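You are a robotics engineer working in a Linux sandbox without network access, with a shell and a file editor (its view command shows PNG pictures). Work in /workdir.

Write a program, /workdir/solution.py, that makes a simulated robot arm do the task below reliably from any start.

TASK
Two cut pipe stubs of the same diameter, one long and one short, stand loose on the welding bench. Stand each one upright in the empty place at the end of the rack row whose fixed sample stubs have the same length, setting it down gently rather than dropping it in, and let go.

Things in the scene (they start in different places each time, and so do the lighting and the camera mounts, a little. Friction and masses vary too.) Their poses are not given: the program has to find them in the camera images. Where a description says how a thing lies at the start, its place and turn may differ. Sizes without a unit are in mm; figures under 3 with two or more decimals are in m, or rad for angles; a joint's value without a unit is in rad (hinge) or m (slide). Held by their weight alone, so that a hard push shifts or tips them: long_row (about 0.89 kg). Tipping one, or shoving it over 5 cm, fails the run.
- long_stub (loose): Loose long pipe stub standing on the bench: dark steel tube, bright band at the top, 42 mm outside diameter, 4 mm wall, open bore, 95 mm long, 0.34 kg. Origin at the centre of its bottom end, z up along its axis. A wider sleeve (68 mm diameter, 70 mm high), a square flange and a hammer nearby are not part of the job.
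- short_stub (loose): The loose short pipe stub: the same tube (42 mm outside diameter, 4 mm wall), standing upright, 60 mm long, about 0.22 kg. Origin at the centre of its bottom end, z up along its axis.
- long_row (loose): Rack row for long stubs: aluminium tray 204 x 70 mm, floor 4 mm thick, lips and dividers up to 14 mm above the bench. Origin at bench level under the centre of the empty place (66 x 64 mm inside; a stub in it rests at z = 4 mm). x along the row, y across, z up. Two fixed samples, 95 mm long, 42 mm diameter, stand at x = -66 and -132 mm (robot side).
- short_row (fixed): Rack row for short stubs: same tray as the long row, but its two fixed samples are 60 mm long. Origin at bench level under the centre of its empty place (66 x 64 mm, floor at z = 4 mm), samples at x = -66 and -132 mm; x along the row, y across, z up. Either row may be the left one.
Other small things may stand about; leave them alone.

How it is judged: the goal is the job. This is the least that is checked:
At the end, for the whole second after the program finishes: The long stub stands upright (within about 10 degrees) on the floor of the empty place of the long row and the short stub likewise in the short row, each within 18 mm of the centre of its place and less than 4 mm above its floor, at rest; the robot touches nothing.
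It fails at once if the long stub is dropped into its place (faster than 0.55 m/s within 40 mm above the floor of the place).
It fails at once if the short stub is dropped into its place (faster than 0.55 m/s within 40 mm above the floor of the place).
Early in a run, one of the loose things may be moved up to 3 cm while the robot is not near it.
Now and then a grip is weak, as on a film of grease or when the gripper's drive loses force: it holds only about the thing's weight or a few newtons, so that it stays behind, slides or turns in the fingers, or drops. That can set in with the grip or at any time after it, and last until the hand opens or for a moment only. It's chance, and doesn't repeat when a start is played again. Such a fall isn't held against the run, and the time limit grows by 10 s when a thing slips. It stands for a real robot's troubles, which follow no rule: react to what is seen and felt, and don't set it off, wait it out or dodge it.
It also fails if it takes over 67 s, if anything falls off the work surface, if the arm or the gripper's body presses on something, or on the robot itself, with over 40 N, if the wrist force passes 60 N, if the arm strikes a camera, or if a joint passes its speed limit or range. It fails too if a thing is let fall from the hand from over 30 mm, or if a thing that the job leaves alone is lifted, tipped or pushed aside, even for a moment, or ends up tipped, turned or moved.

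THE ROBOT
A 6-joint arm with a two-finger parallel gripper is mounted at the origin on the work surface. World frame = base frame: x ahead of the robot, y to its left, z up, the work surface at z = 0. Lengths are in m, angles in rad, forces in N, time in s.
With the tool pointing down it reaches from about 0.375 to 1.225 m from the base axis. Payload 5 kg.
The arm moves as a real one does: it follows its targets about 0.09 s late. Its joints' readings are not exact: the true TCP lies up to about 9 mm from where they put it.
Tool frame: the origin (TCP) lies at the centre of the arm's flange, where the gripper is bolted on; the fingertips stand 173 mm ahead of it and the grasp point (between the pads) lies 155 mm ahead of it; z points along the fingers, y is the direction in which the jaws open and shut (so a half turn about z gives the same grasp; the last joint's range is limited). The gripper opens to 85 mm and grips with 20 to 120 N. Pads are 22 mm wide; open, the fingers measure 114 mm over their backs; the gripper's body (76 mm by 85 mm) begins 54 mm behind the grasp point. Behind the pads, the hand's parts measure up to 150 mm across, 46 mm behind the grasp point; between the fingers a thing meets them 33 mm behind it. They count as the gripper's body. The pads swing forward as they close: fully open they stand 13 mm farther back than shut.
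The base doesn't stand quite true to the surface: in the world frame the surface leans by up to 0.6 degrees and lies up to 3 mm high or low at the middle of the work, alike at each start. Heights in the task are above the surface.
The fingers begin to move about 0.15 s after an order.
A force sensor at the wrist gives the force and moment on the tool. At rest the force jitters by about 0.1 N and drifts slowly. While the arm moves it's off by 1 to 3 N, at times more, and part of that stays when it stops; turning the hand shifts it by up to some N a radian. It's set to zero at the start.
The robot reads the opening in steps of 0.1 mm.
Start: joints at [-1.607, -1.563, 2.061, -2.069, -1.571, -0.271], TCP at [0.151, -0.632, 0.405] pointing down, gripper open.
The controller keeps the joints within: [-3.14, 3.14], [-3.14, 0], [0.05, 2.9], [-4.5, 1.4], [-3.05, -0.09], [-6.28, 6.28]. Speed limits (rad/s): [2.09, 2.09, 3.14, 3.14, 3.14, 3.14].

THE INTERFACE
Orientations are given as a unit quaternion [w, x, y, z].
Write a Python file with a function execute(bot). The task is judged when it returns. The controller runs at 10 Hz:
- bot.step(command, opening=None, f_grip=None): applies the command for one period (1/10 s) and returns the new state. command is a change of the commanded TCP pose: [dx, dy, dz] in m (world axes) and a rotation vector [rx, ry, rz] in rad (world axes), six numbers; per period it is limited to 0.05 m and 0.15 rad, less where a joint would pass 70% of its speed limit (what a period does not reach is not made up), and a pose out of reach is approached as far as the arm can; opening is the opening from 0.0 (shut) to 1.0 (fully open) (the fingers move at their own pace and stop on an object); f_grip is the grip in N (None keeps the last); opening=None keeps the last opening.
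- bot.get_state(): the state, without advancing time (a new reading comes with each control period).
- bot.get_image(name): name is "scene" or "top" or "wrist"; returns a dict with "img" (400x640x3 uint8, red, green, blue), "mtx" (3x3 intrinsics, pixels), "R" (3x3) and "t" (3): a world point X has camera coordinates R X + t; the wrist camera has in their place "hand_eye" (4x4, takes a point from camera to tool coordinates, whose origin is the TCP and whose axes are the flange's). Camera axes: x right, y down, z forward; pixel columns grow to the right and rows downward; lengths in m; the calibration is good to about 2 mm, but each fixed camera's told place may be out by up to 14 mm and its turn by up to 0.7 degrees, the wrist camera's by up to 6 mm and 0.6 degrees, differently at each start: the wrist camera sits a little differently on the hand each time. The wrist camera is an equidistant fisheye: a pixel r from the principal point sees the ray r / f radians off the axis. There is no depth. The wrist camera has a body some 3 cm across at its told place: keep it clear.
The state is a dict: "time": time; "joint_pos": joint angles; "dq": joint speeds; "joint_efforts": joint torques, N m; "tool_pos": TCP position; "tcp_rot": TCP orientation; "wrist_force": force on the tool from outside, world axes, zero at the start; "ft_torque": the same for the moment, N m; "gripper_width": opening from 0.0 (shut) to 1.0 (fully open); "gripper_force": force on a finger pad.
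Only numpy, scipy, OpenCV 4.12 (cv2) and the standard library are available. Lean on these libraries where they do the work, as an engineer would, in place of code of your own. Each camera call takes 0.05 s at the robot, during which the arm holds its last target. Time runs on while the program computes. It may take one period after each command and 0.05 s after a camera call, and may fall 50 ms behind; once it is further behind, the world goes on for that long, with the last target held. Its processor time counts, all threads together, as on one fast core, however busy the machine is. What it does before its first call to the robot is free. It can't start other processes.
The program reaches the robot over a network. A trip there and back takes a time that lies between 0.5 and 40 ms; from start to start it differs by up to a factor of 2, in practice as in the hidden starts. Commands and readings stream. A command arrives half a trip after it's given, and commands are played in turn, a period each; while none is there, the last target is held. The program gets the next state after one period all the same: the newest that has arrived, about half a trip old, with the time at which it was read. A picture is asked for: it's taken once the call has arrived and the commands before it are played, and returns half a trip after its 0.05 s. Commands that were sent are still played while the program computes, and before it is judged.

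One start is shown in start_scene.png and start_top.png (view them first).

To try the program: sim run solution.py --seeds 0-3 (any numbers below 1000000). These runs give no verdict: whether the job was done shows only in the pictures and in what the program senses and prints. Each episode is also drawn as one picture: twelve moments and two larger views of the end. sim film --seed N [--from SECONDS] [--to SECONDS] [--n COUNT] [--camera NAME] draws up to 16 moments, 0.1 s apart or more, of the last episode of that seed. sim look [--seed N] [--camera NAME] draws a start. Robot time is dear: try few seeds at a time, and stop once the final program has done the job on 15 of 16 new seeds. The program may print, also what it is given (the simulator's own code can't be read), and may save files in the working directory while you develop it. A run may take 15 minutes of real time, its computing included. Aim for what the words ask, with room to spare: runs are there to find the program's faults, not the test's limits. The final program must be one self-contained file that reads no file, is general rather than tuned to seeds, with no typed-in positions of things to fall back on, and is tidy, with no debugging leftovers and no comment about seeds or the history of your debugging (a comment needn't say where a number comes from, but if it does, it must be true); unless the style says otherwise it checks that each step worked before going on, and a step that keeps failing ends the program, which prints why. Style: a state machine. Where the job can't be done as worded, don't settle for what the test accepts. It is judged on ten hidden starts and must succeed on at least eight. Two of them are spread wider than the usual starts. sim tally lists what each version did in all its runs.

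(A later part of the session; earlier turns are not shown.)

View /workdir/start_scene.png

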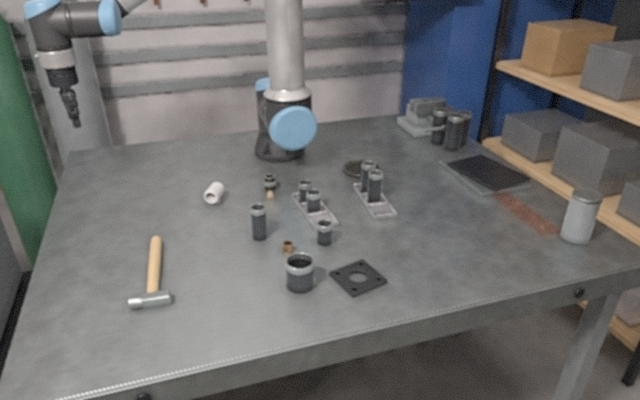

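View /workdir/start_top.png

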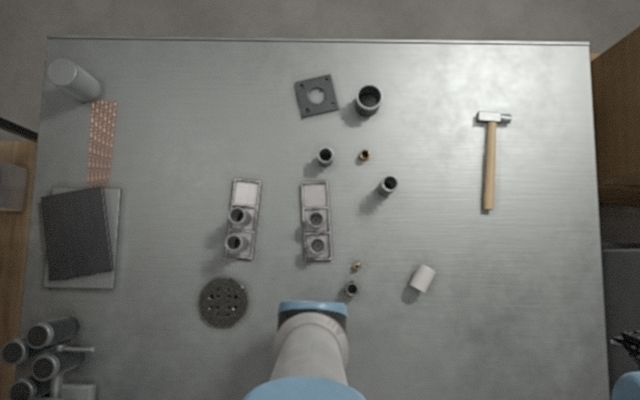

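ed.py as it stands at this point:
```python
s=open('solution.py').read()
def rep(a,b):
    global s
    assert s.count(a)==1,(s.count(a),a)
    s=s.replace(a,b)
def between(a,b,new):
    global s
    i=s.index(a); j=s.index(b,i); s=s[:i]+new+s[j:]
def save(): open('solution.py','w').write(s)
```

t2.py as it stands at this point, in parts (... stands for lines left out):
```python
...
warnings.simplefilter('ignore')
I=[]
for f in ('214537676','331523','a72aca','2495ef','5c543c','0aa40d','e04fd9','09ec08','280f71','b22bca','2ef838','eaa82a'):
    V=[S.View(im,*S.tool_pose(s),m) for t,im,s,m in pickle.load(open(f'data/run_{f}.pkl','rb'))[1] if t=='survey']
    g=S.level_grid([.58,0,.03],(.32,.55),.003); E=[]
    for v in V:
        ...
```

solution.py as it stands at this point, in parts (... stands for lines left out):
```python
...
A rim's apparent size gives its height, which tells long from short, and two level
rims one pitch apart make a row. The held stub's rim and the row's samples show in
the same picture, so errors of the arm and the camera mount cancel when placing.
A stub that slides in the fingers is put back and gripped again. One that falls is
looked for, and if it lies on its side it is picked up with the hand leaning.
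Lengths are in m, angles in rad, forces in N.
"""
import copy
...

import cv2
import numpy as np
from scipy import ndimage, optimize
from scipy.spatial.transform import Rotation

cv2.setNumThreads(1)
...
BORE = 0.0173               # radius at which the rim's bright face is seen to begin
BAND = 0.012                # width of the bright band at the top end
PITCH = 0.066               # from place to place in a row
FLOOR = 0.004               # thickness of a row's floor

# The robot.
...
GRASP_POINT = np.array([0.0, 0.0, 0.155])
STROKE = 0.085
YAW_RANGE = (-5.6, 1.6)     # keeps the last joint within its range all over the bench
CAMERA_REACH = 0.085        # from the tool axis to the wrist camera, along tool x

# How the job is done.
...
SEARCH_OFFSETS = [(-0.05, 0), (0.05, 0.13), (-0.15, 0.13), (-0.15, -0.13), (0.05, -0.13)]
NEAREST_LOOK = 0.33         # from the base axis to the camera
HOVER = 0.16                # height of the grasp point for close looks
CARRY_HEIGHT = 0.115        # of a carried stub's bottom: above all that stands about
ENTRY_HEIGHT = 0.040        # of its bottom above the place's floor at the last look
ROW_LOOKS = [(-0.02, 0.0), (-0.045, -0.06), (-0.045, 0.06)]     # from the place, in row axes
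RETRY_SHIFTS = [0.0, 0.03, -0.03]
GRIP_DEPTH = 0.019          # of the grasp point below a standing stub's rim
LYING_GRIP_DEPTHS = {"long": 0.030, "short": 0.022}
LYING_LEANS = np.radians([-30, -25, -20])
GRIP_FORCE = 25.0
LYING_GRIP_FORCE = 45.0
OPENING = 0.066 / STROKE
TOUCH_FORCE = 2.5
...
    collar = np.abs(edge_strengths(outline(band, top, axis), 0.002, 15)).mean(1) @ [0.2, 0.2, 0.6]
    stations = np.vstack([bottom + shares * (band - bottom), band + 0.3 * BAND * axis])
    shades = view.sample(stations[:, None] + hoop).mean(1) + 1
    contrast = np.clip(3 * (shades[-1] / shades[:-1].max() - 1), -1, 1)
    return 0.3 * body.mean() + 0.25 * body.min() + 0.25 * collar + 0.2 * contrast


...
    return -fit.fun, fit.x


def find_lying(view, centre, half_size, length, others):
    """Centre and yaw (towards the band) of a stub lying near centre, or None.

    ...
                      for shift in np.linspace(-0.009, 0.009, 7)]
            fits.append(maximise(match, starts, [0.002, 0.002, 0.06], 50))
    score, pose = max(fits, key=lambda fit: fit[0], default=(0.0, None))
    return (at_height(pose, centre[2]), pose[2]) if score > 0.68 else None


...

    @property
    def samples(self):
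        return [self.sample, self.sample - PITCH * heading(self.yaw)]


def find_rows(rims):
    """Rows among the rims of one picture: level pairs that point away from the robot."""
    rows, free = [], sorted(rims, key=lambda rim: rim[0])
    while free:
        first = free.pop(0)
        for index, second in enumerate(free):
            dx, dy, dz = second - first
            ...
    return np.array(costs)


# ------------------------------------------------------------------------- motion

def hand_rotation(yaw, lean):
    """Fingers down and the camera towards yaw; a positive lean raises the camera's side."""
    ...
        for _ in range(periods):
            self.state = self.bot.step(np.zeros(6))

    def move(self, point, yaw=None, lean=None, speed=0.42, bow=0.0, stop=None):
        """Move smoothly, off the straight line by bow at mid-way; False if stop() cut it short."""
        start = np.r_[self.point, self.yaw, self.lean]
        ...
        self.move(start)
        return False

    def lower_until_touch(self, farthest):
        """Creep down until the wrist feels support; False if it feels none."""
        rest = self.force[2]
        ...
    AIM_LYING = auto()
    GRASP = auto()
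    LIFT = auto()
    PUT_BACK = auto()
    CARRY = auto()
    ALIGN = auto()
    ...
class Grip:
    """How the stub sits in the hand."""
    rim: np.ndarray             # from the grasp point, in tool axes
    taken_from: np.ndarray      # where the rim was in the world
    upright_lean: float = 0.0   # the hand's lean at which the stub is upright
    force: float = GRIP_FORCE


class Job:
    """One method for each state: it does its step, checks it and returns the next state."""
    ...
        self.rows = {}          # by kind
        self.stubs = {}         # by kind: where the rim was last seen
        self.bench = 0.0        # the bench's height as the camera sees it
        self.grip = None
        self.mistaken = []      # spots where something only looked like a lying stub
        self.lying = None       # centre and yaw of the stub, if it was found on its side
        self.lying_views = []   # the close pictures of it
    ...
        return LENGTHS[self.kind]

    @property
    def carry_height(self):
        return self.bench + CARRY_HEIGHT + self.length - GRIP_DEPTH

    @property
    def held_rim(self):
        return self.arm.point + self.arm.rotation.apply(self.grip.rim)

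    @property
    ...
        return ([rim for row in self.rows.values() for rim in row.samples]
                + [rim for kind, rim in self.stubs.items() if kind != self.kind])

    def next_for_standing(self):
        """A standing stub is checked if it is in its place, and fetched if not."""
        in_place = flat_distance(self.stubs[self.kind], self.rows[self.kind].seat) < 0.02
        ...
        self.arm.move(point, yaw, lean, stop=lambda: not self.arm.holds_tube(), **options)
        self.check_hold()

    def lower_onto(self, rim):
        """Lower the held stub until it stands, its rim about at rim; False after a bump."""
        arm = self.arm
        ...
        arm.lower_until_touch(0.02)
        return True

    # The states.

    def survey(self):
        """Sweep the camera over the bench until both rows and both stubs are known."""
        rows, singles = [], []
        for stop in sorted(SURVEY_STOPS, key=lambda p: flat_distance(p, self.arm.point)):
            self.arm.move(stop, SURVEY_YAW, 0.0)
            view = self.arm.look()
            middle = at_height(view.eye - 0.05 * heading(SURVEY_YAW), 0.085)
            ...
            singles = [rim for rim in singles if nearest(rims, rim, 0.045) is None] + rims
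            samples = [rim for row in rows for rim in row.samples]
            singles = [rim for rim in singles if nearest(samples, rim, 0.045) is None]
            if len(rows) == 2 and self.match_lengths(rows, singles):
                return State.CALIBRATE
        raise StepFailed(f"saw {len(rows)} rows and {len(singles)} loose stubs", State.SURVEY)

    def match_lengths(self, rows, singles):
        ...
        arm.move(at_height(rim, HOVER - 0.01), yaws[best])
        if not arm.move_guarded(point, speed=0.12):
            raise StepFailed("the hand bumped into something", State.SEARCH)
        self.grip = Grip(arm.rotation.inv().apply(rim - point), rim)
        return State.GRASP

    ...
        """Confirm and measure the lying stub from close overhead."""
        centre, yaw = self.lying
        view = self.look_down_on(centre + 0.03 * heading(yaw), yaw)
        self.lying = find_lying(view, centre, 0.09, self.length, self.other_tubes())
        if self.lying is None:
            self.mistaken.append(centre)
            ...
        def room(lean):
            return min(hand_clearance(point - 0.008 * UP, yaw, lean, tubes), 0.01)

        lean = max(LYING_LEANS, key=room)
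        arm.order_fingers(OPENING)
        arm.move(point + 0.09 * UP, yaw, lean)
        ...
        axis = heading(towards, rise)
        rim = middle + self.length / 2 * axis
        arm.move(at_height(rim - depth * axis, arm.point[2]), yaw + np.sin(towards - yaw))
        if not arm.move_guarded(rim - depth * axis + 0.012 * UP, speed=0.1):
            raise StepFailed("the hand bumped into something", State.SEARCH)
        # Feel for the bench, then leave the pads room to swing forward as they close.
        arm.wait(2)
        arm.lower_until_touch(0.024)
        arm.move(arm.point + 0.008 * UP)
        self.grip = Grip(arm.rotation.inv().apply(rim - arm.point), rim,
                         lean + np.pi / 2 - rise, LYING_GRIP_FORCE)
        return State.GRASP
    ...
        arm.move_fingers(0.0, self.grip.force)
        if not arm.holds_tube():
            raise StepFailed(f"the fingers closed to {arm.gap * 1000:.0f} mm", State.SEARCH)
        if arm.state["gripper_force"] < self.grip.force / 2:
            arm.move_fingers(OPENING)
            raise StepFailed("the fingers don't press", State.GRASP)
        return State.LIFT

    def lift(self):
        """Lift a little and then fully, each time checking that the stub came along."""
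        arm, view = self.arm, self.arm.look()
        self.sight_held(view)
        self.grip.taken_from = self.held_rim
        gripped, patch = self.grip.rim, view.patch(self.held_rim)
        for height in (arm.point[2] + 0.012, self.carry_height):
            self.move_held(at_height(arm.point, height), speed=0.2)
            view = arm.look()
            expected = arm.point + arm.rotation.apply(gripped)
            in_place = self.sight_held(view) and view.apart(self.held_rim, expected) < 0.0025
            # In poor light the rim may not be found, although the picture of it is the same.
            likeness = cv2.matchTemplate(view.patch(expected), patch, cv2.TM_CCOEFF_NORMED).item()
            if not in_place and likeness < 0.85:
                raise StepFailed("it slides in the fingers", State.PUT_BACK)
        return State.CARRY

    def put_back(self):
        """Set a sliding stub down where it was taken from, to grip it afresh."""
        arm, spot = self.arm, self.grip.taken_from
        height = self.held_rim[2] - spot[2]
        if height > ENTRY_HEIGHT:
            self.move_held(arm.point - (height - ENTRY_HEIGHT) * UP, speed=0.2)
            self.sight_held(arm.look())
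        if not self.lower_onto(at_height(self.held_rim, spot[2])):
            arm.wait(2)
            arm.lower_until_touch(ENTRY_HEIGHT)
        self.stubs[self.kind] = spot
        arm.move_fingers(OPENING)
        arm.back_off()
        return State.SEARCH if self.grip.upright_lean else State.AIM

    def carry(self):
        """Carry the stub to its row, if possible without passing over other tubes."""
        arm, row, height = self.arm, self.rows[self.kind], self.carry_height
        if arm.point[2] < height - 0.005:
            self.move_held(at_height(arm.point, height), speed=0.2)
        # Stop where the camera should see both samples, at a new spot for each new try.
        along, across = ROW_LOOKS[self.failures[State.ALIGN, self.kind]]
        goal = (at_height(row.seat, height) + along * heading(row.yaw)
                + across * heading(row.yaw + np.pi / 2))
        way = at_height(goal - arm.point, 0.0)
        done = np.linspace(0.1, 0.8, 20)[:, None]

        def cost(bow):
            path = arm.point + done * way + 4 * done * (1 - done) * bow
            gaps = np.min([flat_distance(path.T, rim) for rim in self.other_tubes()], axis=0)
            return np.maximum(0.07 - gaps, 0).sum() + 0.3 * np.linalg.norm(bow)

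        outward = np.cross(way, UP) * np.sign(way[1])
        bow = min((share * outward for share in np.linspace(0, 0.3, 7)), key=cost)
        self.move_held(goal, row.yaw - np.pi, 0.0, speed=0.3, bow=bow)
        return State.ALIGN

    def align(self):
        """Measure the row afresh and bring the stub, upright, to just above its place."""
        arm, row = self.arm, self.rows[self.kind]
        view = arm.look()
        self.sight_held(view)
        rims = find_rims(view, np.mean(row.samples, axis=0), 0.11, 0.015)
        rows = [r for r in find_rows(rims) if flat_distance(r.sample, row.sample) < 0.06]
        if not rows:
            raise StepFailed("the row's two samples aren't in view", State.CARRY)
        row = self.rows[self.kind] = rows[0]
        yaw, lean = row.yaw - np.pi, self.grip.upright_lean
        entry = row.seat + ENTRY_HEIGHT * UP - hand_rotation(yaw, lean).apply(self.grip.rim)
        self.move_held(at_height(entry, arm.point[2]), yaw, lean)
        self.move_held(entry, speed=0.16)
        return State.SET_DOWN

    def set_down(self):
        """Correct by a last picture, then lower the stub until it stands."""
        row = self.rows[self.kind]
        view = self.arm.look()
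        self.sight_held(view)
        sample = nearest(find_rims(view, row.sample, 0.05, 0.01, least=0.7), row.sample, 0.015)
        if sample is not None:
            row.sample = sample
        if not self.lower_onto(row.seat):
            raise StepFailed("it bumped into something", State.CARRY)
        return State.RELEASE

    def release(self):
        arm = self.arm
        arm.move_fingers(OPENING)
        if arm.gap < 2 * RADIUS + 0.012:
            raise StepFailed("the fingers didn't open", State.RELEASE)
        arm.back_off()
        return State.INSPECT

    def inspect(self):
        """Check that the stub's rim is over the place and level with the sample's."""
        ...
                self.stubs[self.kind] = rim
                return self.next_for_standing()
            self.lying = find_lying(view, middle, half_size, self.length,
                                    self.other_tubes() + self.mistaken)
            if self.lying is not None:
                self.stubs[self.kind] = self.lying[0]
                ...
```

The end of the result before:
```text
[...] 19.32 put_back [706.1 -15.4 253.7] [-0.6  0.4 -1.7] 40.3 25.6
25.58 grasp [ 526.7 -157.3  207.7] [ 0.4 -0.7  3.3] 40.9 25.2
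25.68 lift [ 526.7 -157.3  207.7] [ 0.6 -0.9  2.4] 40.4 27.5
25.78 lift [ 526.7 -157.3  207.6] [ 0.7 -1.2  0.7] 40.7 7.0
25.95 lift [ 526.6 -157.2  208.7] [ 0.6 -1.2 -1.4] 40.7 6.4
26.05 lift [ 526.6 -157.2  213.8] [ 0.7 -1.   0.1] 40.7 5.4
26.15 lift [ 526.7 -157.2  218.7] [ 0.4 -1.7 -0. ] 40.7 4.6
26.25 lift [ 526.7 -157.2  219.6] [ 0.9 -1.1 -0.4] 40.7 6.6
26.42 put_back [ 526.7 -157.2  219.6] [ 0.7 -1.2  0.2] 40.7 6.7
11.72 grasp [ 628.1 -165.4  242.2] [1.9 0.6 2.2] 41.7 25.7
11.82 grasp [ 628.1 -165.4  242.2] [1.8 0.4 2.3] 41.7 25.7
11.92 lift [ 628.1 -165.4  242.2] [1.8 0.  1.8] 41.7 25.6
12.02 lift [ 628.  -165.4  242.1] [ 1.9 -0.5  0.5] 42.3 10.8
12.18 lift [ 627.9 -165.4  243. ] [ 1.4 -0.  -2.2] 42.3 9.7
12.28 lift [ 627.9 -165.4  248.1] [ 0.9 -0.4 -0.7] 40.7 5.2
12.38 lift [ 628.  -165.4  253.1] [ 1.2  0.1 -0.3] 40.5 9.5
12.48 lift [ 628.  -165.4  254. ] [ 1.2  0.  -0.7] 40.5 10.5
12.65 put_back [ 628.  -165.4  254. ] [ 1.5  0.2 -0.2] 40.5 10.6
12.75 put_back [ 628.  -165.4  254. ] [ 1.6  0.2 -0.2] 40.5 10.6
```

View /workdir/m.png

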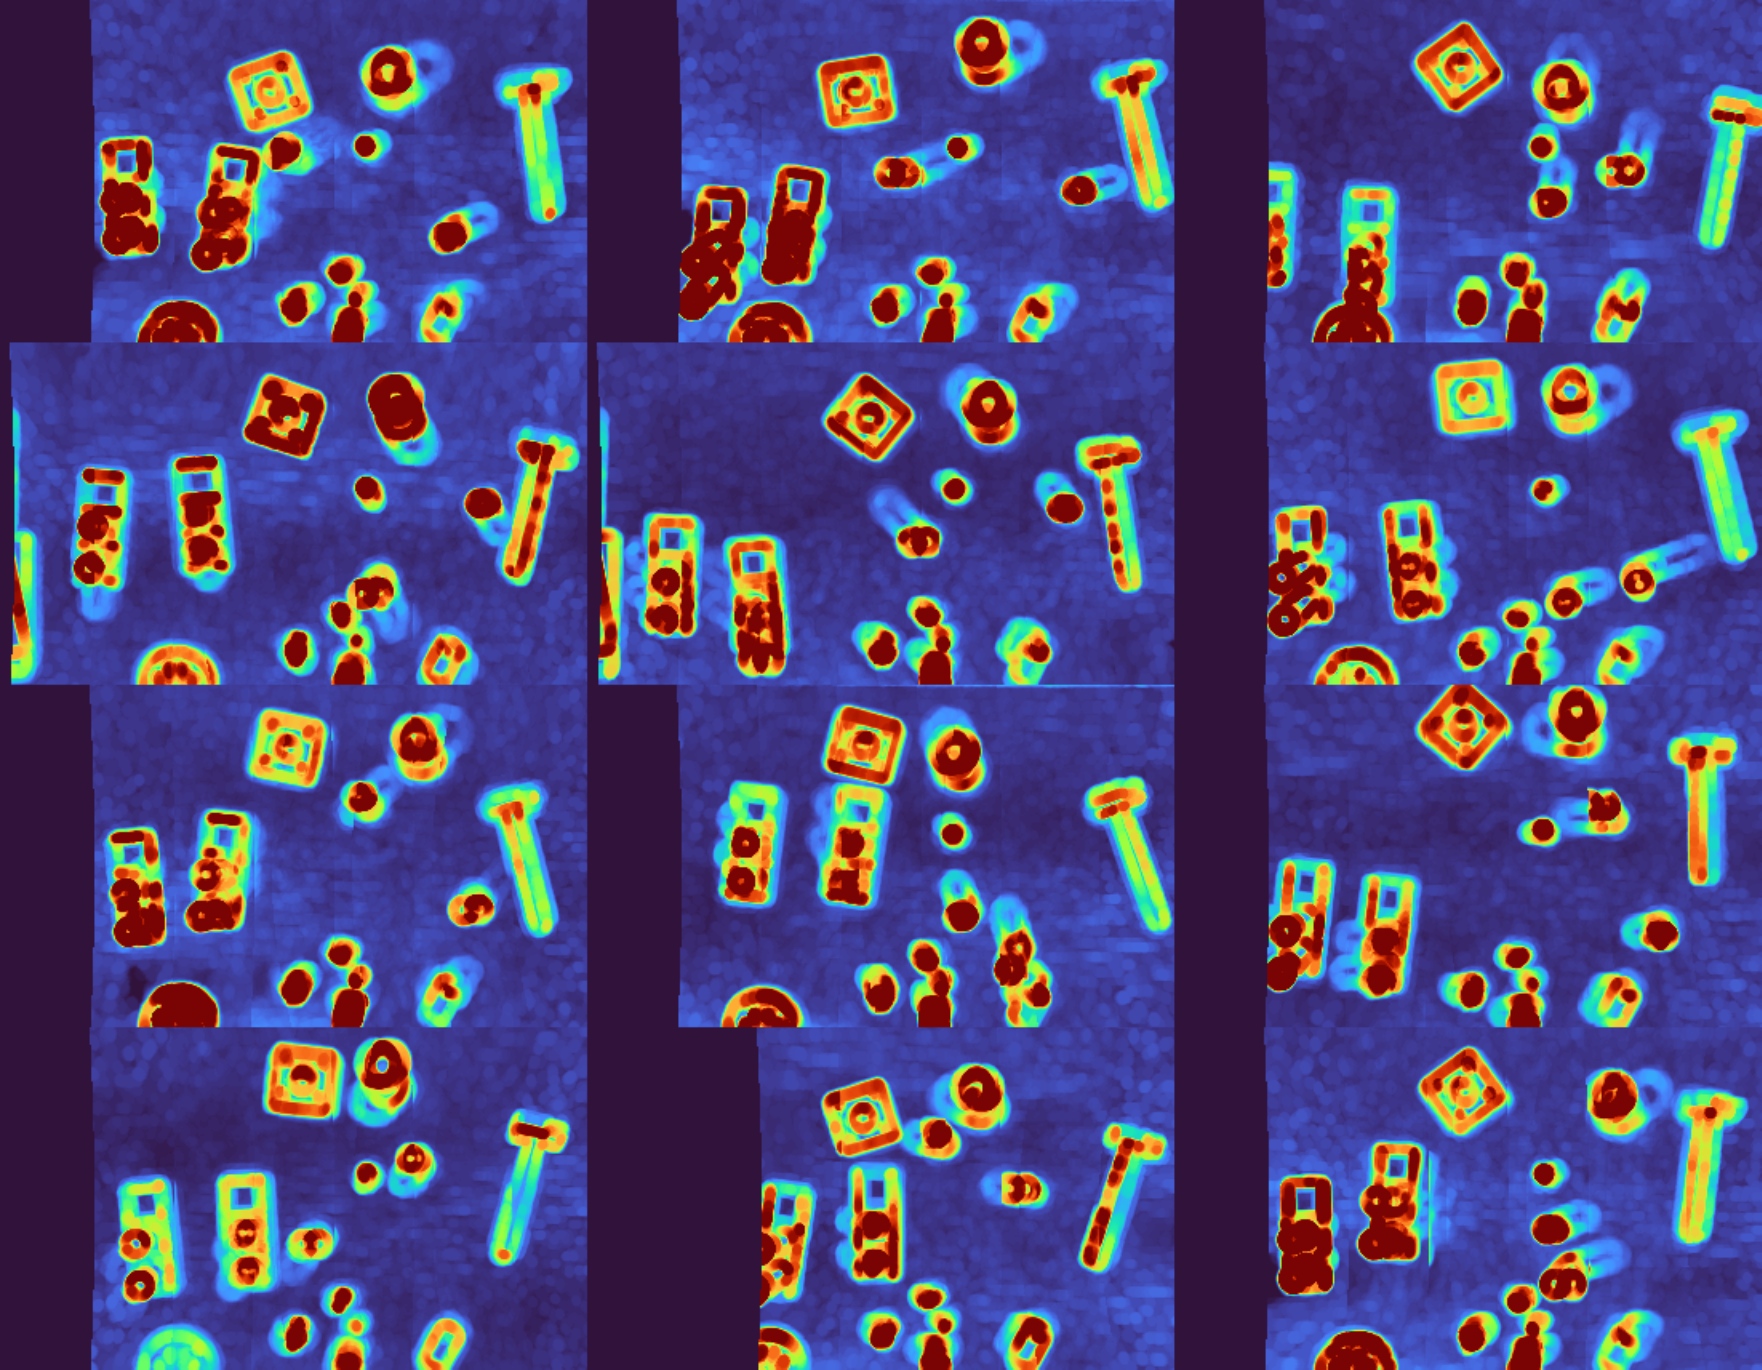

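```bash
cd /workdir; cp solution.py v2.py; python3 - <<'E'
from ed import *
rep("from scipy import ndimage, optimize\n","from scipy import ndimage, optimize, sparse\nfrom scipy.sparse.csgraph import dijkstra\n")
rep('''A stub that slides in the fingers is put back and gripped again. One that falls is
looked for, and if it lies on its side it is picked up with the hand leaning.
''','''Stubs are carried low over clear bench. One that slides in the fingers is put down
and gripped again. One that falls is looked for, and if it lies on its side it is
picked up with the hand leaning and turned upright.
''')
between("CARRY_HEIGHT =","ROW_LOOKS",'''LOW_CARRY = 0.044           # height of a carried stub's bottom over clear bench
HIGH_CARRY = 0.115          # the same where it must clear all that stands about
STAND_OFF = 0.012           # a low carry ends this far beyond the place, in case the row has moved
''')
rep("LYING_LEANS = np.radians([-30, -25, -20])",'LYING_LEANS = {"long": np.radians([-30, -20, -13]), "short": np.radians([-30, -20])}')
rep("max(LYING_LEANS, key","max(LYING_LEANS[self.kind], key")
rep('''    contrast = np.clip(3 * (shades[-1] / shades[:-1].max() - 1), -1, 1)
''','''    dark = shades[:-1].max()
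    if (view.eye - top) @ axis > 0.35 * np.linalg.norm(view.eye - top):
        dark = max(dark, view.sample((top + 0.5 * hoop)[None]).mean())     # the bore shows
    contrast = np.clip(3 * (shades[-1] / dark - 1), -1, 1)
''')
rep("def find_lying(view, centre, half_size, length, others):","def find_lying(view, centre, half_size, length, others, least):")
rep("if score > 0.68 else","if score > least else")
rep("0.09, self.length, self.other_tubes())","0.09, self.length, self.other_tubes(), least=0.75)")
rep("self.other_tubes() + self.mistaken)","self.other_tubes() + self.mistaken, least=0.68)")
rep('''        return [self.sample, self.sample - PITCH * heading(self.yaw)]
''','''        return [self.sample, self.sample - PITCH * heading(self.yaw)]

    def covers(self, points, margin):
        """Which points lie over the tray or within margin of it."""
        offsets = points - self.sample
        return ((np.abs(offsets @ heading(self.yaw)) < TRAY[0] / 2 + margin)
                & (np.abs(offsets @ heading(self.yaw + np.pi / 2)) < TRAY[1] / 2 + margin))
''')
rep("FLOOR = 0.004 ","TRAY = (0.204, 0.070)\nFLOOR = 0.004 ")
rep('''# ------------------------------------------------------------------------- motion
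''','''# ------------------------------------------------------------------------- routes

class BenchMap:
    """Where the bench is clear of things other than the rows and the stubs."""

    CELL = 0.005

    def __init__(self, sightings, rows):
        """sightings pairs each survey picture with the rims of the tubes known to be in it."""
        self.grid = level_grid(at_height(np.mean(SURVEY_STOPS, axis=0), 0.03), (0.32, 0.62),
                               self.CELL)
        edges = np.ma.array([self.edges_in(view, rims) for view, rims in sightings])
        taken = ndimage.binary_fill_holes(edges.mean(0).filled(0) > 0.05)
        for row in rows:
            taken &= ~row.covers(self.grid, 0.028)
        self.room = ndimage.distance_transform_edt(np.pad(~taken, 1))[1:-1, 1:-1] * self.CELL

    def edges_in(self, view, rims):
        """The strength of edges near each cell; masked where the hand or a tube hides it."""
        shade = cv2.GaussianBlur(np.log(view.colour[:ROWS_ABOVE_FINGERS] + 20), (0, 0), 1.3)
        edges = cv2.dilate(np.hypot(*np.gradient(shade, axis=(0, 1))).max(2),
                           cv2.getStructuringElement(cv2.MORPH_ELLIPSE, (13, 13)))
        for rim in rims:
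            ends = [tuple(map(int, view.project(end))) for end in (rim, at_height(rim, 0.0))]
            width = 2 * (RADIUS + 0.011) * view.mtx[0, 0] / np.linalg.norm(rim - view.eye)
            cv2.line(edges, *ends, -1.0, int(width))
        return np.ma.masked_less(cv2.remap(edges, *view.project(self.grid), cv2.INTER_NEAREST,
                                           borderValue=-1.0), 0)

    def cell_of(self, points):
        cells = np.rint((points - self.grid[0, 0])[..., :2] / self.CELL).astype(int)
        return np.ravel_multi_index(cells.T, self.room.shape, mode="clip")

    def route(self, start, goal, rows, tubes):
        """Points (x, y) of a way for a held stub, and whether it is clear enough to go low."""
        from_tubes = np.min([np.linalg.norm((self.grid - rim)[..., :2], axis=2) for rim in tubes], 0)
        slack = np.minimum(self.room - 0.033, from_tubes - 0.073).ravel()
        over_tray = np.any([row.covers(self.grid, RADIUS + 0.01) for row in rows], 0).ravel()
        cost = 1 + 2 * over_tray + 3 * np.maximum(1 - slack / 0.015, 0) ** 2
        cells = np.arange(cost.size).reshape(self.room.shape)
        pairs = [(cells[1:], cells[:-1], 1.0), (cells[:, 1:], cells[:, :-1], 1.0),
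                 (cells[1:, 1:], cells[:-1, :-1], 1.41), (cells[1:, :-1], cells[:-1, 1:], 1.41)]
        a, b, weights = (np.concatenate(part, axis=None) for part in
                         zip(*[(a, b, step * (cost[a] + cost[b])) for a, b, step in pairs]))
        graph = sparse.csr_matrix((weights, (a, b)), shape=(cost.size, cost.size))
        _, onward = dijkstra(graph, directed=False, indices=self.cell_of(goal),
                             return_predecessors=True)
        way = [self.cell_of(start)]
        while onward[way[-1]] >= 0:
            way.append(onward[way[-1]])
        points = np.vstack([start, self.grid.reshape(-1, 3)[way[1:-1]], goal])[:, :2]
        padded = np.pad(points, ((16, 16), (0, 0)), mode="reflect", reflect_type="odd")
        points = ndimage.gaussian_filter1d(padded, 4, axis=0)[16:-16]
        return points, slack[self.cell_of(np.pad(points, ((0, 0), (0, 1))))].min() > -0.004


# ------------------------------------------------------------------------- motion
''')
rep("CAMERA_REACH = 0.085 ","ROWS_ABOVE_FINGERS = 240    # of a wrist picture\nCAMERA_REACH = 0.085 ")
between("    def move(self","    def lower_until_touch",'''    def move(self, point, yaw=None, lean=None, speed=0.42, via=(), stop=None):
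        """Move smoothly through the points via to a pose; False if stop() cut it short."""
        points = np.vstack([self.point, *via, point])
        along = np.r_[0, np.cumsum(np.linalg.norm(np.diff(points, axis=0), axis=1))]
        angles = np.array([self.yaw, self.lean])
        turn = np.array([self.yaw if yaw is None else self.usable_yaw(yaw),
                         self.lean if lean is None else lean]) - angles
        duration = max((along[-1] + GRASP_POINT[2] * abs(turn[1])) / speed,
                       np.linalg.norm(turn) / TURN_SPEED, PERIOD)
        cruise = int(np.ceil(duration / PERIOD))
        shares = np.convolve(np.ones(cruise), np.ones(min(cruise + 1, 4)))
        for done in np.cumsum(shares) / shares.sum():
            position = [np.interp(done * along[-1], along, values) for values in points.T]
            self.step_to(np.array(position), *(angles + done * turn))
            if stop is not None and stop():
                return False
        return True

    def move_guarded(self, point, speed):
        """Move, but spring back on a bump or if a held tube is lost; False if so."""
        start, rest, held = self.point, self.force, self.holds_tube()

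        def trouble():
            return np.linalg.norm(self.force - rest) > BUMP_FORCE or held > self.holds_tube()

        if self.move(point, speed=speed, stop=trouble):
            return True
        self.step_to(self.point + np.clip(start - self.point, -0.012, 0.012), self.yaw, self.lean)
        self.move(start)
        return False

''')
rep("GRIP_FORCE = 25.0\nLY","TURN_SPEED = 1.5\nGRIP_FORCE = 25.0\nLY")
between("    @property\n    def carry_height","    @property\n    def held_rim","")
rep('''    def next_for_standing(self):''','''    def carry_height(self, clearance):
        """The grasp point's height at which the held stub's bottom clears the bench by so much."""
        return self.bench + clearance + self.length - GRIP_DEPTH

    def grip_is_weak(self):
        return self.arm.state["gripper_force"] < self.grip.force / 2

    def next_for_standing(self):''')
between("    def lower_onto","    # The states.",'''    def lower_onto(self, rim, doubt):
        """Lower the stub until it stands, its rim within doubt of rim; False after a bump."""
        arm = self.arm
        goal = arm.point + rim + doubt * UP - self.held_rim
        if goal[2] < arm.point[2]:
            smooth = arm.move_guarded(goal, speed=0.05)
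            arm.wait(2)
            self.check_hold()
            if not smooth:
                return False
        # A weak grip can't press and feels no touch, but the stub stands by the end all the same.
        arm.lower_until_touch(self.held_rim[2] - rim[2] + 1.5 * doubt)
        return True

''')
rep("        rows, singles = [], []\n","        rows, singles, sightings = [], [], []\n")
rep('''            if len(rows) == 2 and self.match_lengths(rows, singles):
                return State.CALIBRATE
''','''            sightings.append((view, rims))
            seen_from_above = all(row.sample[1] < view.eye[1] + 0.13 for row in rows)
            if len(rows) == 2 and seen_from_above and self.match_lengths(rows, singles):
                tubes = samples + list(self.stubs.values())
                self.map = BenchMap([(view, rims + tubes) for view, rims in sightings], rows)
                return State.CALIBRATE
''')
rep("for stop in sorted(SURVEY_STOPS, key=lambda p: flat_distance(p, self.arm.point)):\n            self.arm.move(stop,","for stop in SURVEY_STOPS:\n            self.arm.move(stop + RETRY_SHIFTS[self.tries] * np.array([-2, -2, 0]),")
rep("        self.grip = None\n","        self.map = None\n        self.grip = None\n")
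rep('''        if arm.state["gripper_force"] < self.grip.force / 2:''','''        if self.grip_is_weak():''')
rep("    taken_from: np.ndarray      # where the rim was in the world\n","    rest_height: float          # of the rim before the stub was lifted\n")
rep("rim - point), rim)","rim - point), rim[2])")
rep("rim - arm.point), rim,","rim - arm.point), rim[2],")
between("    def lift(self):","    def release(self):",'''    def lift(self):
        """Lift a little and then further, each time checking that the stub came along."""
        arm, view = self.arm, self.arm.look()
        self.sight_held(view)
        self.grip.rest_height = self.held_rim[2]
        start, gripped, patch = arm.point, self.grip.rim, view.patch(self.held_rim)
        for height in (0.012, LOW_CARRY):
            self.move_held(start + height * UP, speed=0.12)
            view = arm.look()
            expected = arm.point + arm.rotation.apply(gripped)
            likeness = cv2.matchTemplate(view.patch(expected), patch, cv2.TM_CCOEFF_NORMED).item()
            if self.sight_held(view):
                slid = likeness < 0.85 and view.apart(self.held_rim, expected) > 0.0025
            else:
                slid = likeness < 0.55
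            if slid or self.grip_is_weak():
                raise StepFailed("the grip doesn't hold", State.PUT_DOWN)
        return State.CARRY

    def put_down(self):
        """Set a poorly held stub down on the spot, to grip it afresh."""
        arm = self.arm
        self.sight_held(arm.look())
        if not self.lower_onto(at_height(self.held_rim, self.grip.rest_height), doubt=0.004):
            arm.lower_until_touch(LOW_CARRY)
        arm.move_fingers(OPENING)
        arm.back_off()
        return State.SEARCH if self.grip.upright_lean else State.AIM

    def carry(self):
        """Carry the stub to its row: low if it is upright and the way is clear, else high."""
        arm, row, rows = self.arm, self.rows[self.kind], self.rows.values()
        goal = row.seat + STAND_OFF * heading(row.yaw)
        way, clear = self.map.route(arm.point, goal, rows, self.other_tubes())
        low = clear and not self.grip.upright_lean
        height = self.carry_height(LOW_CARRY if low else HIGH_CARRY)
        if not low:
            self.move_held(at_height(arm.point, height), speed=0.2)

        def should_stop():
            over_bench = low and not any(r.covers(arm.point, RADIUS + 0.005) for r in rows)
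            return not arm.holds_tube() or (self.grip_is_weak() and over_bench)

        way = np.c_[way, np.linspace(arm.point[2], height, len(way))]
        arrived = arm.move(way[-1], row.yaw - np.pi, 0.0, 0.25, way[1:-1], should_stop)
        self.check_hold()
        if not arrived:
            raise StepFailed("the grip has gone weak", State.PUT_DOWN)
        return State.SET_DOWN if low else State.ALIGN

    def align(self):
        """Measure the row afresh from above, then bring the stub upright to just over its place."""
        arm, row, height = self.arm, self.rows[self.kind], self.carry_height(HIGH_CARRY)
        if arm.point[2] < height - 0.005:
            self.move_held(at_height(arm.point, height), speed=0.2)
        along, across = ROW_LOOKS[self.tries]
        spot = row.seat + along * heading(row.yaw) + across * heading(row.yaw + np.pi / 2)
        self.move_held(at_height(spot, height), lean=0.0, speed=0.2)
        view = arm.look()
        self.sight_held(view)
        rims = find_rims(view, np.mean(row.samples, axis=0), 0.11, 0.015)
        rows = [r for r in find_rows(rims) if flat_distance(r.sample, row.sample) < 0.06]
        if not rows:
            raise StepFailed("the row's two samples aren't in view", State.ALIGN)
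        row = self.rows[self.kind] = rows[0]
        yaw, lean = row.yaw - np.pi, self.grip.upright_lean
        entry = row.seat + (LOW_CARRY - FLOOR) * UP - hand_rotation(yaw, lean).apply(self.grip.rim)
        self.move_held(at_height(entry, height), yaw, lean)
        self.move_held(entry, speed=0.16)
        self.grip.aligned = True
        return State.SET_DOWN

    def set_down(self):
        """Correct by a last picture of the stub and the sample, then lower it until it stands."""
        row = self.rows[self.kind]
        view = self.arm.look()
        self.sight_held(view)
        rims = find_rims(view, row.sample, 0.05, 0.012, least=0.76)
        sample = nearest(rims, row.sample, 0.014)
        if sample is not None:
            row.sample = sample
        elif not self.grip.aligned:
            raise StepFailed("the row isn't where it was seen", State.ALIGN)
        if not self.grip.aligned:
            self.move_held(self.arm.point + at_height(row.seat - self.held_rim, 0.0), speed=0.1)
        if not self.lower_onto(row.seat, doubt=0.008):
            raise StepFailed("it bumped into something", State.ALIGN)
        return State.RELEASE

''')
rep("    PUT_BACK = auto()","    PUT_DOWN = auto()")
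rep("    force: float = GRIP_FORCE\n","    force: float = GRIP_FORCE\n    aligned: bool = False       # whether the row was measured afresh with this grip\n")
rep('''        if not arm.move_guarded(rim - depth * axis + 0.012 * UP, speed=0.1):''','''        if not arm.move_guarded(rim - depth * axis + 0.010 * UP, speed=0.1):''')
save()
E
cat > t2.py <<'E'
import pickle,numpy as np,solution as S,cv2,time
I=[]
class A:
    def __init__(s,V): s.V=V
    def move(s,*a): pass
    def look(s):
        if len(s.V)>1: return s.V.pop(0)
        return s.V[0]
src=open('solution.py').read().replace('+ 0.13 for row','+ 0.3 for row'); exec(src,S.__dict__)
for f in ('214537676','331523','a72aca','2495ef','5c543c','0aa40d','e04fd9','09ec08','280f71','b22bca','2ef838','eaa82a','348b49','86ea6d','24695b'):
    sh=pickle.load(open(f'data/run_{f}.pkl','rb'))[1]
    V=[S.View(im,*S.tool_pose(s),m) for t,im,s,m in sh if t=='survey']
    class B: get_state=lambda s: sh[0][2]
    j=S.Job(B()); j.arm=A(V); j.survey(); m=j.map
    im=cv2.resize(cv2.cvtColor(np.uint8(m.room>0)*200,8),None,fx=2.5,fy=2.5,interpolation=0); px=lambda p:tuple(np.int32((np.array(p)[:2]-m.grid[0,0,:2])[::-1]/.002+1).tolist())
    for k in ('long','short'):
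        j.todo=[k]; r=j.rows[k]; t=time.process_time(); w,c=m.route(j.stubs[k],r.seat+.012*S.heading(r.yaw),j.rows.values(),j.other_tubes()); t=time.process_time()-t
        for q in j.other_tubes()+[j.stubs[k]]: cv2.circle(im,px(q),10,(255,0,0))
        cv2.polylines(im,[np.array([px(p) for p in w])],0,(0,120,0) if c else (0,0,255),2); j.stubs[k]=r.seat
    I.append(np.pad(im[::-1,::-1],((2,2),(2,2),(0,0))))
print(t)
cv2.imwrite('m.png',np.vstack([np.hstack(I[i:i+3]) for i in range(0,15,3)]))
def views(f): return [(t,S.View(im,*S.tool_pose(s),m),s) for t,im,s,m in pickle.load(open(f'data/run_{f}.pkl','rb'))[1]]
np.set_printoptions(precision=1,suppress=True)
for f,L,b in (('b22bca',.095,.003),('9d677a',.095,.005),('24695b',.06,.007),('4b6694',.06,.007),('68252d',.095,.003),('eaa82a',.06,.01),('86ea6d',.06,.009),('2ef838',.06,.004)):
    V=views(f); k=[t for t,_,_ in V].index('examine'); v=V[k][1]
    c,y=S.find_lying(v,S.at_height(v.eye+.06*v.axes[:,2],b+.021),.09,L,[],.5)
    for n in (1,2) if f=='b22bca' else (1,):
      C,Y,R=S.refine_lying([v,V[k+n][1]],c,y,L); print(f,round(S.lying_match(v,c,S.heading(y),L),2),round(np.degrees(y)),C*1e3,np.degrees([Y%6.283,R]),[round(float(S.lying_match(u,C,S.heading(Y,R),L)),2) for u in (v,V[k+n][1])])
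E
OPENBLAS_NUM_THREADS=1 python3 t2.py
```

View /workdir/m.png

```text
Traceback (most recent call last):
  File "/workdir/t2.py", line 14, in <module>
    j=S.Job(B()); j.arm=A(V); j.survey(); m=j.map
                              ~~~~~~~~^^
  File "<string>", line 752, in survey
solution.StepFailed: saw 1 rows and 3 loose stubs
```

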